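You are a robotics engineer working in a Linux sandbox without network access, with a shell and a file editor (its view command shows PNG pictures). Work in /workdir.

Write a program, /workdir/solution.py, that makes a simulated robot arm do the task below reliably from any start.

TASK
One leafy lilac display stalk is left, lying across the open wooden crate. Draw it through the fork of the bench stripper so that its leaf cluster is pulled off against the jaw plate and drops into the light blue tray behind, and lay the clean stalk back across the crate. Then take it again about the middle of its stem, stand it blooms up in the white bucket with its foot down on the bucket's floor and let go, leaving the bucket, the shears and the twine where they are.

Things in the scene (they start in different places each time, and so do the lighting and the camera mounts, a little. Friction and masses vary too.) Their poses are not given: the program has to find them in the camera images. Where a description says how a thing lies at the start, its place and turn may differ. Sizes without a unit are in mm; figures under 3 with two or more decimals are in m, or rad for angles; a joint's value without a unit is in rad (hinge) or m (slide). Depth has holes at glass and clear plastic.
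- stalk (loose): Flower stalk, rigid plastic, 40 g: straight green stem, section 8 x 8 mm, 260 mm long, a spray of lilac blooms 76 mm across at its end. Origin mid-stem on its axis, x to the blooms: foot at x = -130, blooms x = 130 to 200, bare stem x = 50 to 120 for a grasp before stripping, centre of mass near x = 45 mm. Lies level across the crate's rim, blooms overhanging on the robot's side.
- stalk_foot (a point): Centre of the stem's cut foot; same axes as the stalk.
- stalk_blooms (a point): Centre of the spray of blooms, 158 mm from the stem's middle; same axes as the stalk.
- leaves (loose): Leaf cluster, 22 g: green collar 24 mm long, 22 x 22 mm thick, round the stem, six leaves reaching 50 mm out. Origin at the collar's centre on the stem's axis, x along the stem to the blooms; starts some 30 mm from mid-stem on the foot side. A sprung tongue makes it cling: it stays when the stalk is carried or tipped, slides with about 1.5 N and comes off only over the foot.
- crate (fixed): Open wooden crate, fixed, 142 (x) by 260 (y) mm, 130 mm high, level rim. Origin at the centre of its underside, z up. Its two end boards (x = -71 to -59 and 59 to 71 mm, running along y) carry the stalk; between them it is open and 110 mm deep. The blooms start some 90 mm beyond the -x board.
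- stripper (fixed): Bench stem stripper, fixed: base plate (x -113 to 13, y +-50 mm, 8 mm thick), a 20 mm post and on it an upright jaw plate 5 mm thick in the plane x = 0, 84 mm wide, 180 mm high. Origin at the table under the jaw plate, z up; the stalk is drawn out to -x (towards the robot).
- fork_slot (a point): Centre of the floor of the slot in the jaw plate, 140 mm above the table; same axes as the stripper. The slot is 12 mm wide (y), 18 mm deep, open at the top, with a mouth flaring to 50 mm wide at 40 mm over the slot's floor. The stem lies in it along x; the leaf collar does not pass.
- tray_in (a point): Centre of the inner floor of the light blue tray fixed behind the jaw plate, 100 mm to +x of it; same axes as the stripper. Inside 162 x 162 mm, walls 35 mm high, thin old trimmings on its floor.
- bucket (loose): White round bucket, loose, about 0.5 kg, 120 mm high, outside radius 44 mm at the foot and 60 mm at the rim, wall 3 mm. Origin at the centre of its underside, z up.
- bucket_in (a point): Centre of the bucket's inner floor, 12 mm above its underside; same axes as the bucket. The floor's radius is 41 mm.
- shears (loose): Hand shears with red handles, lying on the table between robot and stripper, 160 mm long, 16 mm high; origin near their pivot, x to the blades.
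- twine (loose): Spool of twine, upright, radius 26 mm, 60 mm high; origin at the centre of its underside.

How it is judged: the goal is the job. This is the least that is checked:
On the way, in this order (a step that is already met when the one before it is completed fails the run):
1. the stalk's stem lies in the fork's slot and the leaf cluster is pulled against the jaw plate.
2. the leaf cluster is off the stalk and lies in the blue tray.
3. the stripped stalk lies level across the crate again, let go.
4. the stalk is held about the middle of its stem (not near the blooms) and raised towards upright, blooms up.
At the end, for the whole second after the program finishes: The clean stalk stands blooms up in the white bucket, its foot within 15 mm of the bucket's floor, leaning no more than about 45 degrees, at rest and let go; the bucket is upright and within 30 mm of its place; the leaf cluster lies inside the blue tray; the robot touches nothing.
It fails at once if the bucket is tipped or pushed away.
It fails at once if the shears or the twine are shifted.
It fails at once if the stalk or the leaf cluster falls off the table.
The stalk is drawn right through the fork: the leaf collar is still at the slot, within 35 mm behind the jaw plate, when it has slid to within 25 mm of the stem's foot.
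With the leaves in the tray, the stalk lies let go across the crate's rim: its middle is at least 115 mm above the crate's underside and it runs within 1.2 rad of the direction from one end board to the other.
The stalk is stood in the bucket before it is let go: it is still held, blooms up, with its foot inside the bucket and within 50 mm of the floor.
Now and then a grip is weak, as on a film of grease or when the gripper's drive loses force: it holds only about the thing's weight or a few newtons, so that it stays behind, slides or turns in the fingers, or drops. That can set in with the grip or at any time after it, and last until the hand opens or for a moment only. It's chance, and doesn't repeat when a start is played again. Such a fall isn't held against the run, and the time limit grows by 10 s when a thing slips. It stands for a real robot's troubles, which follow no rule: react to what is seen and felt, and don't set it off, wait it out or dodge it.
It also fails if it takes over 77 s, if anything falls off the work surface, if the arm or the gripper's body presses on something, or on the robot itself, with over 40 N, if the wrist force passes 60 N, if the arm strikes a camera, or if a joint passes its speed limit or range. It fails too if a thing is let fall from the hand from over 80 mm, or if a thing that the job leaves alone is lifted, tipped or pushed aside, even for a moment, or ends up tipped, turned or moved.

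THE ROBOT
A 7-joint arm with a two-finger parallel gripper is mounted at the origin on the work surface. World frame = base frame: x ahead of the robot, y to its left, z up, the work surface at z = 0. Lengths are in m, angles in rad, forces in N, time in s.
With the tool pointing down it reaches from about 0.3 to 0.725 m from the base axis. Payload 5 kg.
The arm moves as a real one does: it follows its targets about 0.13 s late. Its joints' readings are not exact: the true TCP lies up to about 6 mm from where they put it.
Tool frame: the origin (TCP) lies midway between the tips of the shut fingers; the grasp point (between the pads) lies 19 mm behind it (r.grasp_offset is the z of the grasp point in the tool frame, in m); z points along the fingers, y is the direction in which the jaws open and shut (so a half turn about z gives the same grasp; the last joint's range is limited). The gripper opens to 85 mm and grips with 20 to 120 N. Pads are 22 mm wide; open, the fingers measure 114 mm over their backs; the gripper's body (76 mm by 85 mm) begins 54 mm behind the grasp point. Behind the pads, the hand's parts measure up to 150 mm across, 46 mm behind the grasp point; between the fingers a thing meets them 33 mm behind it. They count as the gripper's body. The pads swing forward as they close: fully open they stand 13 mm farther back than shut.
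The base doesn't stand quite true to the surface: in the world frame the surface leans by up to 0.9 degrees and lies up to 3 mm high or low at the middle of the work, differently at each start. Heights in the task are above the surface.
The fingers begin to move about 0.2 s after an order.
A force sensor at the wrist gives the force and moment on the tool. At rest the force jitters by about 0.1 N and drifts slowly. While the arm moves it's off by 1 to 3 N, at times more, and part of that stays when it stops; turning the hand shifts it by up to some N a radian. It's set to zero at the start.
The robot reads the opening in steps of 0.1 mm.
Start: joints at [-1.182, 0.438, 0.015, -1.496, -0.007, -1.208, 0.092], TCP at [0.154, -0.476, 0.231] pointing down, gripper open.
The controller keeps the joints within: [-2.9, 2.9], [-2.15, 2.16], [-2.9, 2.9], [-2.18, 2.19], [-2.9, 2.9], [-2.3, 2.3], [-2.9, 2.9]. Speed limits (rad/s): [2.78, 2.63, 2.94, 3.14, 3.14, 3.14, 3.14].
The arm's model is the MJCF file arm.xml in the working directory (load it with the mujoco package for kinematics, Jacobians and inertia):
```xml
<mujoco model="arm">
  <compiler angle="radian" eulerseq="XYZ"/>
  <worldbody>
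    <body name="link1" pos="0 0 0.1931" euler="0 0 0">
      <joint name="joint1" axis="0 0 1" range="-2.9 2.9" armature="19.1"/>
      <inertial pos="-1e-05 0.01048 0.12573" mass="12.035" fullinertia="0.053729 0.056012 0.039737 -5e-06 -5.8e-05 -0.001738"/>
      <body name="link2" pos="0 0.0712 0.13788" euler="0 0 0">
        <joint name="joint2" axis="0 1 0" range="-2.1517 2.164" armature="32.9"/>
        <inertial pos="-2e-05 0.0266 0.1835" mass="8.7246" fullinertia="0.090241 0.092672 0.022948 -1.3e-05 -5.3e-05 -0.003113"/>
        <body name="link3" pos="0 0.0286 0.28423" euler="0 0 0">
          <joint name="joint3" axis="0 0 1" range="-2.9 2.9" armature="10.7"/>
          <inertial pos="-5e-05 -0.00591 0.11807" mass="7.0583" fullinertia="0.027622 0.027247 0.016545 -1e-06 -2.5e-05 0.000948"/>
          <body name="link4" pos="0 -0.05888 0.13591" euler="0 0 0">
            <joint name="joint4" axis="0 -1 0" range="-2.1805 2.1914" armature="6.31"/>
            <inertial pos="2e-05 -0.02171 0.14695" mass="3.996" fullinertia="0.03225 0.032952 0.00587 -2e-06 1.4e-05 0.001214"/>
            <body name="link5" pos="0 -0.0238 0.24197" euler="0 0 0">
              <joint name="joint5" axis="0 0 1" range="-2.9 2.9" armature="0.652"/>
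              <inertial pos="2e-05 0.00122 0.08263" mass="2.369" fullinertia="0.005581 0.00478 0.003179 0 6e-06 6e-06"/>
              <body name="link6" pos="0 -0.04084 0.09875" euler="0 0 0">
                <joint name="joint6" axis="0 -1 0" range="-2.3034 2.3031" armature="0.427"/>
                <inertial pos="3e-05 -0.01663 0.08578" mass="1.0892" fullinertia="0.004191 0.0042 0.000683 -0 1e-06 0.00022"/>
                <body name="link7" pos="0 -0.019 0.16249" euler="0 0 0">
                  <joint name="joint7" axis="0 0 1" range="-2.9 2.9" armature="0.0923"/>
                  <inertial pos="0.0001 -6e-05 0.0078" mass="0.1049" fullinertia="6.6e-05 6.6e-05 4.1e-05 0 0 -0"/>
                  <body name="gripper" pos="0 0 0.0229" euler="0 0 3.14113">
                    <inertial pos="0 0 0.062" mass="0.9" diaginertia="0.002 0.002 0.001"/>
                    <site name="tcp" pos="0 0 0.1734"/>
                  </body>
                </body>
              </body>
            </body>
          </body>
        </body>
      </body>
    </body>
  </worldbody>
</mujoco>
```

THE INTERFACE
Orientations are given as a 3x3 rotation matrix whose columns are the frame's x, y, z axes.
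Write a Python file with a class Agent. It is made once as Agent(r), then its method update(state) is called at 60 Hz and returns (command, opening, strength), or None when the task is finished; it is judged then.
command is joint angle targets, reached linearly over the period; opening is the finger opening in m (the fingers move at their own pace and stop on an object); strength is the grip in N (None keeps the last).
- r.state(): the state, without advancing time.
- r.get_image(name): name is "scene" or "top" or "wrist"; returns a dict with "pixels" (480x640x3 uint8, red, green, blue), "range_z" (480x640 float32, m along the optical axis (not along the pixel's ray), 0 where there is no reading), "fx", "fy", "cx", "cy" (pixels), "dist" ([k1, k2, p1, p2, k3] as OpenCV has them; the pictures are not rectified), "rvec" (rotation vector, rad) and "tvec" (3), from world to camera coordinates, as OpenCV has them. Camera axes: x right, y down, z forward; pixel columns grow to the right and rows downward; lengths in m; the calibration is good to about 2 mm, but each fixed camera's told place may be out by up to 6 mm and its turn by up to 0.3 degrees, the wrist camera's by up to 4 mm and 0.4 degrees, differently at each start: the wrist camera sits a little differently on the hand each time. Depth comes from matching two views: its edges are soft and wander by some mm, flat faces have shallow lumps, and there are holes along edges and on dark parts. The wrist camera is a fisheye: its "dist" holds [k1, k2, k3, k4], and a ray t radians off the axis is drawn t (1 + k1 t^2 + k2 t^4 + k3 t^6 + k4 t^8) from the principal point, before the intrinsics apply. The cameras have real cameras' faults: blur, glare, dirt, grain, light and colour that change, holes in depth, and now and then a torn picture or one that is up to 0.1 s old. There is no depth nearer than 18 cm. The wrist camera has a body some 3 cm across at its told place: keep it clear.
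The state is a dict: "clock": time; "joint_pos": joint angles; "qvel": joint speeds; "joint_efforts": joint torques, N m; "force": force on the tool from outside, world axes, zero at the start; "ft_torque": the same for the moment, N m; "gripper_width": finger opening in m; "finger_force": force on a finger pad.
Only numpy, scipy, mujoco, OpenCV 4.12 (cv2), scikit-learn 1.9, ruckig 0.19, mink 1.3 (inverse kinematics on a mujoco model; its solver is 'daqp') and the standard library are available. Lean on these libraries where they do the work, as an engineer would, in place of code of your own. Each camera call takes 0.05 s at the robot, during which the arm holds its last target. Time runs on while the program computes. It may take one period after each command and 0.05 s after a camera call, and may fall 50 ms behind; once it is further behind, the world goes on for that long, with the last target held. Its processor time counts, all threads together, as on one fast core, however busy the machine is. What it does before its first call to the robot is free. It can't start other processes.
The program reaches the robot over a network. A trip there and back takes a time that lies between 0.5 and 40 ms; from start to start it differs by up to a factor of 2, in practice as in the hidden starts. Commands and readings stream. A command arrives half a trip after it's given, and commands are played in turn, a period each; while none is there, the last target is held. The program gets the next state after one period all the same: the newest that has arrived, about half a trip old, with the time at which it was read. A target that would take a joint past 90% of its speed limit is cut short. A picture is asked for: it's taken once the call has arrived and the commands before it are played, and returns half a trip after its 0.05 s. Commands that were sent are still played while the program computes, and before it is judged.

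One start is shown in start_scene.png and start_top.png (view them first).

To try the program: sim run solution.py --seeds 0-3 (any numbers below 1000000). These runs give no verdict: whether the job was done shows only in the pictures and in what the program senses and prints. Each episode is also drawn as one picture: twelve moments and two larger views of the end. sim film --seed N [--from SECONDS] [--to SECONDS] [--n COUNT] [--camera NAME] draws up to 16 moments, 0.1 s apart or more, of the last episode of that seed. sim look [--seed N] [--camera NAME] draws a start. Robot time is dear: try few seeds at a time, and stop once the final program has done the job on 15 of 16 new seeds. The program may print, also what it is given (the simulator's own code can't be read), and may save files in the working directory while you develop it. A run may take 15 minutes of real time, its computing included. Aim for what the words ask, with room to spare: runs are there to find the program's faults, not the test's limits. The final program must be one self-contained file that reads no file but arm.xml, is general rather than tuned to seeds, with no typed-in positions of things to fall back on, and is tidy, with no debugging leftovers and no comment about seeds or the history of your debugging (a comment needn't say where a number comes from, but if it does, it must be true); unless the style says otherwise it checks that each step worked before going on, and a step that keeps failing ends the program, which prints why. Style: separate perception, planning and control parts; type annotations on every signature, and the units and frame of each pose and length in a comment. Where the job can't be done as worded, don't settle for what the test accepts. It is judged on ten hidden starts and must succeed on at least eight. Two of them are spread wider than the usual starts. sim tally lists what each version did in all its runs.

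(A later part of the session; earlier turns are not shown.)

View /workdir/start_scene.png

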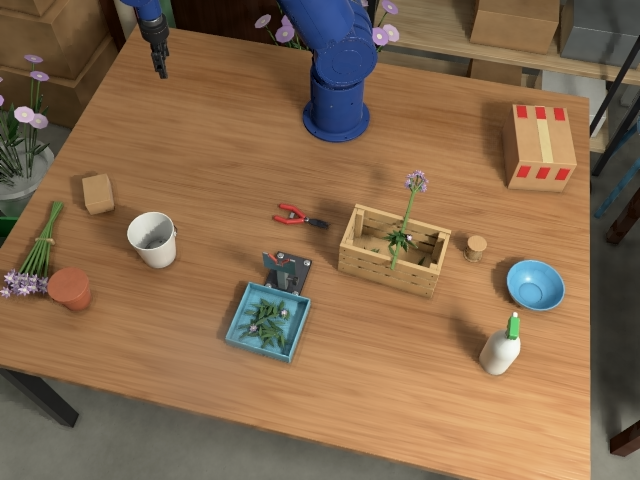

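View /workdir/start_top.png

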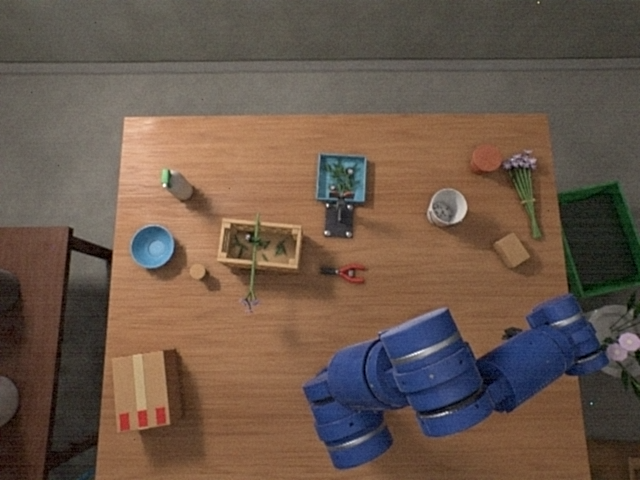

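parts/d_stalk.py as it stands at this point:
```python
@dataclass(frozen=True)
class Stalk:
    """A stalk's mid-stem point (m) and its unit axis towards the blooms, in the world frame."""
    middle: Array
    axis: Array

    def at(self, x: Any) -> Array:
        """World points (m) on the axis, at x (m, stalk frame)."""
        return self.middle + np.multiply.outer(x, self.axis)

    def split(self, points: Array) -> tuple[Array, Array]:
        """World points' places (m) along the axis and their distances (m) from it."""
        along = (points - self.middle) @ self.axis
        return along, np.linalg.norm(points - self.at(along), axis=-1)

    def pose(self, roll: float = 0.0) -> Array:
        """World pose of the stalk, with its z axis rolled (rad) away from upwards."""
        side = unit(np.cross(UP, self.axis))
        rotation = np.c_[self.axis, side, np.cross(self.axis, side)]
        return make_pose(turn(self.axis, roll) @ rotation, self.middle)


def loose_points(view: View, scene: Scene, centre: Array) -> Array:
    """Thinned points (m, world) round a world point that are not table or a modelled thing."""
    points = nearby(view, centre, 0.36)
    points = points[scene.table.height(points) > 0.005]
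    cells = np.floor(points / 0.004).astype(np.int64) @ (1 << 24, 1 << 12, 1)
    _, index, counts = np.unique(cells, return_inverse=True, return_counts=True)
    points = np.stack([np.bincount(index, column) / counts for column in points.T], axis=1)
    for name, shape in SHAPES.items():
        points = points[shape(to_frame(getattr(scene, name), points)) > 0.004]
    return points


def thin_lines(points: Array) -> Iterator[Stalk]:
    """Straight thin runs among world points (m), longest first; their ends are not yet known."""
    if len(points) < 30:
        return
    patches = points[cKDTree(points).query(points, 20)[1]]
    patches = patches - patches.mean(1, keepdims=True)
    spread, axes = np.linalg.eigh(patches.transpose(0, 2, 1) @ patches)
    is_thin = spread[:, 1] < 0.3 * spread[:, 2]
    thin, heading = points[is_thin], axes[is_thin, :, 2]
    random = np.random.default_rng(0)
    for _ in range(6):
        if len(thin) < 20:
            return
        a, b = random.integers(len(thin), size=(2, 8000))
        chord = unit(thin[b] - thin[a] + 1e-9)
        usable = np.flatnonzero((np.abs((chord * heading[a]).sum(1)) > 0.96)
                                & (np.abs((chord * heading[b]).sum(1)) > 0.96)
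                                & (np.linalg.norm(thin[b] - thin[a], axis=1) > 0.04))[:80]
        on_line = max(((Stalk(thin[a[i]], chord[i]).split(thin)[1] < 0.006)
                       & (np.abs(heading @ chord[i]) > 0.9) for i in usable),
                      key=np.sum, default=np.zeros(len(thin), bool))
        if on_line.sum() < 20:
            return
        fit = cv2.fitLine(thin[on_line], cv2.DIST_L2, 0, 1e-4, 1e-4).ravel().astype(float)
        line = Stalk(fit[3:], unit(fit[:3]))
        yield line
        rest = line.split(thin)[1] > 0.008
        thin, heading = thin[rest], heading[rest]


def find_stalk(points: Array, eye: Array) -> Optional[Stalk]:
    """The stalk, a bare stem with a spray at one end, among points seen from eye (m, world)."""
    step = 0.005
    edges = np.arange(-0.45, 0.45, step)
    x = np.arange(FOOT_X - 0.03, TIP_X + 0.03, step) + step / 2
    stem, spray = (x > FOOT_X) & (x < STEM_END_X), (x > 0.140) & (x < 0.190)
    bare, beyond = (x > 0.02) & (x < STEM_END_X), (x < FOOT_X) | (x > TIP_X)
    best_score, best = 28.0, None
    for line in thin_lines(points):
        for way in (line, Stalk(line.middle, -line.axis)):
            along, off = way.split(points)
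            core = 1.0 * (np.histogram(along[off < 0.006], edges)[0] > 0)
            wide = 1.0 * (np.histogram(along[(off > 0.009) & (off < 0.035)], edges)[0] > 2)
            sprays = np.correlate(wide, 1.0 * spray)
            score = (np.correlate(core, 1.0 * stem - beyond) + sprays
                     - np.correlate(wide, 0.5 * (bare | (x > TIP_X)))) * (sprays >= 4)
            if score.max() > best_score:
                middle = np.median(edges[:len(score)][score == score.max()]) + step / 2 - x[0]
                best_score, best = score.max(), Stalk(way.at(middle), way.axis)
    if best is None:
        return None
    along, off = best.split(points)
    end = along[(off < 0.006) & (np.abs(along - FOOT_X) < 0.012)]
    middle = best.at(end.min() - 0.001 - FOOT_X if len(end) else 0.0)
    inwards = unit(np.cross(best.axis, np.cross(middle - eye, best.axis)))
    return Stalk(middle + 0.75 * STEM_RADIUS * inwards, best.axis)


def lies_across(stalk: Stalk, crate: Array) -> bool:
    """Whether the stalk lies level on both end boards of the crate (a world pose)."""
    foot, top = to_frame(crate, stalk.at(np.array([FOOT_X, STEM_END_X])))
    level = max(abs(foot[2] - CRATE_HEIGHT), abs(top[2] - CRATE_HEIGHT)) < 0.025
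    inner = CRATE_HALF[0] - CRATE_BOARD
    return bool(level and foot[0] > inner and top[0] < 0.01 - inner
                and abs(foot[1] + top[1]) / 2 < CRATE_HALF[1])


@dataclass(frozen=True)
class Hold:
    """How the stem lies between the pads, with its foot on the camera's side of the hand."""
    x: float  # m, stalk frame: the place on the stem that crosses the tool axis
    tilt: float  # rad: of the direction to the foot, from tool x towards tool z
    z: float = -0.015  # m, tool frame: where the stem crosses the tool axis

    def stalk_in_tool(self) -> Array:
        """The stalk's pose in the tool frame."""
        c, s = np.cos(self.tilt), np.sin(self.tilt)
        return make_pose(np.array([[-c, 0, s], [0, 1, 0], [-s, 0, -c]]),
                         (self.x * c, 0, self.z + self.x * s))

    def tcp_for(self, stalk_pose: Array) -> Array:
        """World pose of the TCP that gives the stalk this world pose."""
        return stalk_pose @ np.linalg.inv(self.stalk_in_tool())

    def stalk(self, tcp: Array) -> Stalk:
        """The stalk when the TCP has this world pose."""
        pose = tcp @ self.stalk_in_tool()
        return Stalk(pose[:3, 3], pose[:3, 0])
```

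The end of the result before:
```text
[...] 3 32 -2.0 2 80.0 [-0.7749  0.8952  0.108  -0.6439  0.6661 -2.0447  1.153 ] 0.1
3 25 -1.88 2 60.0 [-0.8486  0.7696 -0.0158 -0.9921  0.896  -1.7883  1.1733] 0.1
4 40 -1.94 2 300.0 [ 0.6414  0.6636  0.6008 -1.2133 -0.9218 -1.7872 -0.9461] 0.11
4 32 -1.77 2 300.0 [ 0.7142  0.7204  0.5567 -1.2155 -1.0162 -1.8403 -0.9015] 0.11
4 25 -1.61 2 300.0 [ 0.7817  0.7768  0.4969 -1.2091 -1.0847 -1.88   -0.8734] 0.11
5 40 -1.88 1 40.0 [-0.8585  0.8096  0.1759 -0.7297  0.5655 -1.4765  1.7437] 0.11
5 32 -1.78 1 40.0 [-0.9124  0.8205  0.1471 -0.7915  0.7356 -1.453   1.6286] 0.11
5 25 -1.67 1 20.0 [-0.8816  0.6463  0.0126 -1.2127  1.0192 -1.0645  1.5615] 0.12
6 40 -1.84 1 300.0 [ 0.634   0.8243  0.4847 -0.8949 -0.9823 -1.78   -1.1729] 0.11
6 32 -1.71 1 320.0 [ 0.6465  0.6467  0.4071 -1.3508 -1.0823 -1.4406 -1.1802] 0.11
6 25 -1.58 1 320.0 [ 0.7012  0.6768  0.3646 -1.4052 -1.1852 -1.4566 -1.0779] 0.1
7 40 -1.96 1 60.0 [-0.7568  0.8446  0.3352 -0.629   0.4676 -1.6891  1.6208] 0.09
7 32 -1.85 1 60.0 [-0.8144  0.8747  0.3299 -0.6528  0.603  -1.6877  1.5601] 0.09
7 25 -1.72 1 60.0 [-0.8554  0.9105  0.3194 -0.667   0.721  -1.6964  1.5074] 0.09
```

```bash
cd /workdir; python3 - <<'E'
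s=open('parts/d_stalk.py').read()
s=s.replace("""    bare, beyond = (x > 0.02) & (x < STEM_END_X), (x < FOOT_X) | (x > TIP_X)
    best_score, best = 28.0, None""","""    bare, beyond = (x > 0.02) & (x < STEM_END_X), 1.0 * (x < FOOT_X) + 4.0 * (x > TIP_X + 0.005)
    best_score, best = 30.0, None""")
open('parts/d_stalk.py','w').write(s)
E
cat > parts/d_zhold.py <<'E'
def see_hold(view: View, tcp: Array, hold: Hold) -> Hold:
    return hold


E
cat > parts/g_ctl.py <<'E'
# ======================================================================================
# Control
# ======================================================================================

T = TypeVar("T")
Steps = Generator[None, None, T]  # yields once for each control period


class Setback(Failure):
    """A step went wrong in a way that another try may mend."""


class Arm:
    """Guarded motions of arm and gripper. `target`, `opening` and `strength` are the command."""
    FREE_FORCE = 15.0  # N: a greater change of the wrist force stops any move

    def __init__(self, kinematics: Kinematics, state: dict[str, Any]) -> None:
        self.kinematics, self.state = kinematics, state
        self.target: Array = np.array(state["joint_pos"])  # rad
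        self.opening, self.strength = FULL_OPENING, 60.0  # m, N
        self.hold: Optional[Hold] = None

    @property
    def tcp(self) -> Array:
        """World pose of the TCP, as measured."""
        return self.kinematics.forward(self.state["joint_pos"])

    @property
    def aim(self) -> Array:
        """World pose of the TCP, as commanded."""
        return self.kinematics.forward(self.target)

    def wait(self, duration: float) -> Steps[None]:
        for _ in range(round(duration / PERIOD)):
            yield

    def settle(self) -> Steps[None]:
        """Wait until the arm has been still for longer than a picture may be old."""
        still = 0
        for _ in range(45):
            still = still + 1 if np.abs(self.state["qvel"]).max() < 0.03 else 0
            if still > 6:
                return
            yield

    def move(self, goal: Array, speed: float = 0.5, limit: float = FREE_FORCE) -> Steps[bool]:
        """Go straight to a world pose at a speed (m/s); False if stopped by a force over limit (N)."""
        start = self.aim
        path = self.kinematics.follow(self.target, straight(start, goal))
        unloaded, trail = np.array(self.state["force"]), [self.target]
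        motion = Motion(path, np.linalg.norm(goal[:3, 3] - start[:3, 3]) / speed)
        while not motion.done:
            self.target = motion.advance()
            trail.append(self.target)
            yield
            if np.linalg.norm(self.state["force"] - unloaded) > limit:
                reached = np.linalg.norm(trail - self.state["joint_pos"], axis=1).argmin()
                for self.target in trail[max(reached - 1, len(trail) - 20, 0):][::2][::-1]:
                    yield
                return False
            if self.hold and self.state["gripper_width"] < STEM_RADIUS:
                motion.brake()
        if self.hold and self.state["gripper_width"] < STEM_RADIUS:
            self.hold = None
            raise Setback("the stalk slipped out of the fingers")
        return True

    def travel(self, stops: Sequence[Array], speed: float = 0.5) -> Steps[None]:
        """Go through world poses where nothing should be in the way."""
        for stop in stops:
            if not (yield from self.move(stop, speed)):
                raise Setback("something is in the way")

    def fingers(self, opening: float) -> Steps[float]:
        """Set the opening (m), wait for the fingers to stop and return the opening reached."""
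        self.opening, widths = opening, []
        while len(widths) < 26 or (np.ptp(widths[-6:]) > 0.0003 and len(widths) < 120):
            widths.append(self.state["gripper_width"])
            yield
        return widths[-1]

    def release(self) -> Steps[None]:
        self.hold = None
        yield from self.fingers(PART_OPENING)


class Job:
    def __init__(self, robot: Any, arm: Arm) -> None:
        self.robot, self.arm = robot, arm
        self.side_errors: list[float] = []  # m, tool y

    def look(self) -> Steps[View]:
        """A wrist view from the arm at rest, centred on the fingers."""
        yield from self.arm.settle()
        view, tcp = View(self.robot.get_image("wrist")), self.arm.tcp
        width = self.arm.state["gripper_width"]
        if width > FULL_OPENING - 0.001:
            self.side_errors.append(camera_side_error(view, tcp, width))
        view.pose = shifted(view.pose, -np.median(self.side_errors) * tcp[:3, 1])
        return view

    def go(self, goal, leafy=False):
        arm=self.arm
        spheres=hand_spheres(max(arm.opening,PART_OPENING))
        if arm.hold: spheres=np.r_[spheres,stalk_spheres(arm.hold,leafy)]
        yield from arm.travel(self.planner.route(arm.target,goal,spheres))

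    def find(self):
        view=yield from self.look();sc=self.scene
        c=refine(view,'crate',sc.crate);print('crate shift',c[:3,3]-sc.crate[:3,3]);sc.crate=c;sc.table=Table.fit(nearby(view,c[:3,3],.3))
        P=loose_points(view,sc,c[:3,3]);st=find_stalk(P,view.pose[:3,3])
        print(to_frame(c,st.middle),st.axis@c[:3,:3],lies_across(st,c))
        return st,P

    def pick(self,st,P,holds):
        arm=self.arm
        hold,stops=self.planner.grasp(arm.target,st,P,holds);print(hold)
        arm.opening=PART_OPENING
        yield from arm.travel(stops[:-1]);yield from arm.travel(stops[-1:],.12)
        w=yield from arm.fingers(0);print('w',w,arm.state['finger_force'],arm.state['clock']);arm.hold=hold
        yield from arm.travel([shifted(arm.aim,UP*.11)],.25)
        yield from self.look()

    def run(self):
        arm=self.arm
        sc=self.scene=survey([View(self.robot.get_image(n)) for n in ("scene","top")])
        pl=self.planner=Planner(arm.kinematics,sc)
        yield from self.look()
        yield from self.go(pointing_down(from_frame(sc.stripper,(-.10,0,.265)),sc.stripper[:3,0]))
        view=yield from self.look();sc.stripper=refine(view,'stripper',sc.stripper)
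        yield from self.go(pointing_down(from_frame(sc.crate,(-.125,0,.245)),sc.crate[:3,0]))
        st,P=yield from self.find()
        yield from self.pick(st,P,[Hold(x,0) for x in (.07,.08,.062,.09)])
        S=sc.stripper
        def fork(x,z): return arm.hold.tcp_for(Stalk(from_frame(S,(x,0,z)),-S[:3,0]).pose())
        yield from self.go(fork(.015,.255),True)
        yield from self.look()
        yield from arm.travel([fork(.015,.18)]);yield from arm.travel([fork(.015,.149)],.04)
        yield from self.look()
        yield from arm.travel([fork(-.05,.149)],.07)
        yield from self.look()
        yield from arm.travel([fork(-.15,.149)],.07)
        yield from self.look()
        yield from arm.travel([fork(-.15,.25)])
        yield from self.look()
        stops,tcp=pl.laying(arm.target,arm.hold,False)
        yield from arm.travel(stops);yield from self.look()
        yield from arm.travel([shifted(tcp,UP*.006)],.2);yield from arm.settle()
        print('free',(yield from arm.move(shifted(tcp,-UP*.006),.012,1.5)),arm.tcp[2,3]-tcp[2,3],arm.state['clock'])
        st=arm.hold.stalk(arm.aim)
        yield from arm.release()
        yield from arm.travel([shifted(arm.aim,UP*.05)])
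        T=Hold(.012,np.radians(32)).tcp_for(st.pose())
        yield from self.go(shifted(backed_off(T,.14),UP*.035))
        st,P=yield from self.find()
        yield from self.pick(st,P,[Hold(x,np.radians(32)) for x in (.012,.02,.004)])
        stops,hd=pl.standing(arm.target,arm.hold)
        yield from arm.travel(stops)
        view=yield from self.look();b=refine(view,'bucket',sc.bucket);print('bucket',b[:3,3]-sc.bucket[:3,3]);sc.bucket=b
        yield from arm.travel([pl.standing_pose(arm.hold,hd,pl.FOOT_OFFSET,.01)],.15)
        yield from self.look()
        T=pl.standing_pose(arm.hold,hd,pl.FOOT_OFFSET,-.01)
        print('free',(yield from arm.move(T,.01,1.5)),arm.tcp[2,3]-T[2,3]-.01,arm.state['clock'])
        yield from arm.release()
        yield from arm.travel([backed_off(arm.aim,.06)],.15)
        yield from arm.travel([shifted(backed_off(arm.aim,.04),UP*.1)])
        yield from self.look()
        yield from arm.wait(1.5)
        yield from self.look()


class Agent:
    def __init__(self, r: Any) -> None:
        self.arm = Arm(Kinematics(), r.state())
        self.steps = Job(r, self.arm).run()

    def update(self, state: dict[str, Any]) -> Optional[tuple[Array, float, float]]:
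        """Joint targets (rad), opening (m) and grip (N) for this period; None at the end."""
        self.arm.state = state
        try:
            next(self.steps)
        except StopIteration:
            return None
        except Failure as failure:
            print(f"Stopped: {failure}")
            return None
        return self.arm.target, self.arm.opening, self.arm.strength
E
python3 - <<'E'
s=open('/workdir/parts/e_arm.py').read()
s=s[:s.index('def timed')]+'''class Motion:
    """Runs along a joint path with limited speed, acceleration and jerk."""
    SPEED = np.array([1.2, 1.2, 1.3, 1.4, 1.8, 1.8, 1.9])  # rad/s
    ACCELERATION = np.array([2.5, 2.5, 3.0, 3.5, 5.0, 5.0, 6.0])  # rad/s^2

    def __init__(self, path: Array, least_time: float) -> None:
        """least_time (s) is what the path (n x 7, rad) would take at the top speed asked for."""
        shares = np.linspace(0, 1, len(path))
        self.spline = CubicSpline(shares, path)
        slope, bend = (np.abs(self.spline(shares, order)).max(0) + 0.01 for order in (1, 2))
        self.generator = ruckig.Ruckig(1, PERIOD)
        self.request, self.result = ruckig.InputParameter(1), ruckig.OutputParameter(1)
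        self.request.current_position, self.request.target_position = [0.0], [1.0]
        self.request.max_velocity = [min(1 / max(least_time, 0.05), (self.SPEED / slope).min(),
                                         np.sqrt(self.ACCELERATION / bend).min())]
        self.request.max_acceleration = [(self.ACCELERATION / slope).min()]
        self.request.max_jerk = [8 * (self.ACCELERATION / slope).min()]
        self.done = False

    def advance(self) -> Array:
        """The joint target (rad) for the next period."""
        self.done = self.generator.update(self.request, self.result) != ruckig.Result.Working
        self.result.pass_to_input(self.request)
        return self.spline(min(self.result.new_position[0], 1.0))

    def brake(self) -> None:
        """Come to rest on the path as soon as the limits allow."""
        self.request.control_interface = ruckig.ControlInterface.Velocity


'''
open('/workdir/parts/e_arm.py','w').write(s)
E
cat > parts/z_dev.py <<'E'

# ---- development wrapper ----
import pickle, traceback
np.set_printoptions(precision=4,suppress=True,linewidth=160)
_A=Agent
class _R:
    def __init__(s,r,a): s.r=r;s.a=a
    def state(s): return s.r.state()
    def get_image(s,n):
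        im=s.r.get_image(n);s.a.pics.append((n,im,s.a.arm.state,s.a.arm.hold and s.a.arm.hold.__dict__));return im
class Agent(_A):
    def __init__(s,r):
        s.pics=[];s.tr=[];super().__init__(_R(r,s));s.job=s.steps.gi_frame.f_locals['self']
    def update(s,st):
        try: o=super().update(st)
        except Exception: print(traceback.format_exc());o=None
        if o is None:
            tag='%08.0f'%(abs(s.pics[1][1]['tvec'][0])*1e7);print('TAG',tag,'side',np.array(s.job.side_errors)*1e3)
            sc=getattr(s.job,'scene',None)
            pickle.dump(dict(pics=s.pics,tr=s.tr,sc=sc and dict(crate=sc.crate,stripper=sc.stripper,bucket=sc.bucket,table=sc.table.abc)),open(f'data/r_{tag}.pk','wb'))
        else:
            if 'fault' in globals(): o=fault(s,st,o)
            s.tr.append((st,o))
        return o
E
cat > go.sh <<'E'
#!/bin/bash
cd /workdir; cat parts/[a-g]_*.py > solution.py; cat solution.py parts/z_dev.py $2 > dev.py
sim run dev.py --seeds $1 | tee last.log | cut -c1-220
awk '/^seed [0-9]+:/{s=$2;sub(":","",s)} /TAG/{print "mv data/r_"$2".pk data/r"s".pk"}' last.log | sh
E
chmod +x go.sh; ./go.sh 0-1
```

```text
seed 0: ran (22.67 s, 0.63 s of it while the program computed)
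  peaks (forces smoothed over 0.04 s; joint_speed as a share of its limit): {'wrist_N': 23.66, 'joint_speed': 0.39}
  printed:
    crate shift [0.0076 0.0004 0.    ]
    [-0.0289  0.0214  0.1344] [-0.9964 -0.0844  0.0029] True
    Hold(x=0.07, tilt=0, z=-0.015)
    w 0.006405 58.54457080364227 6.5917
    free False -0.0011479810974304588 18.7833
    crate shift [-0.0017 -0.0003  0.0005]
    Traceback (most recent call last):
      File "/workdir/dev.py", line 930, in update
        try: o=super().update(st)
               ~~~~~~~~~~~~~~^^^^
      File "/workdir/dev.py", line 909, in update
        next(self.steps)
        ~~~~^^^^^^^^^^^^
      File "/workdir/dev.py", line 883, in run
        st,P=yield from self.find()
             ^^^^^^^^^^^^^^^^^^^^^^
      File "/workdir/dev.py", line 840, in find
        print(to_frame(c,st.middle),st.axis@c[:3,:3],lies_across(st,c))
                         ^^^^^^^^^
    AttributeError: 'NoneType' object has no attribute 'middle'
    
    TAG 00751395 side [2.875 2.875 3.25 ]
seed 1: ran (22.17 s, 0.64 s of it while the program computed)
  peaks (forces smoothed over 0.04 s; joint_speed as a share of its limit): {'wrist_N': 28.2, 'joint_speed': 0.37}
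  printed:
    crate shift [-0.0019  0.0067  0.0137]
    [-0.0373  0.0142  0.1337] [-0.999   0.0447  0.0023] True
    Hold(x=0.062, tilt=0, z=-0.015)
    w 0.0063 58.57089936733246 6.1667
    free False -0.001776649123283458 18.25
    crate shift [-0.0041 -0.0038  0.0106]
    Traceback (most recent call last):
      File "/workdir/dev.py", line 930, in update
        try: o=super().update(st)
               ~~~~~~~~~~~~~~^^^^
      File "/workdir/dev.py", line 909, in update
        next(self.steps)
        ~~~~^^^^^^^^^^^^
      File "/workdir/dev.py", line 883, in run
        st,P=yield from self.find()
             ^^^^^^^^^^^^^^^^^^^^^^
      File "/workdir/dev.py", line 840, in find
        print(to_frame(c,st.middle),st.axis@c[:3,:3],lies_across(st,c))
                         ^^^^^^^^^
    AttributeError: 'NoneType' object has no attribute 'middle'
    
    TAG 00996364 side [-1.25  -1.375 -1.   ]
seed 0 drawn, picture: /workdir/pics/film_13_0.png
seed 1 drawn, picture: /workdir/pics/film_13_1.png
2 run
```

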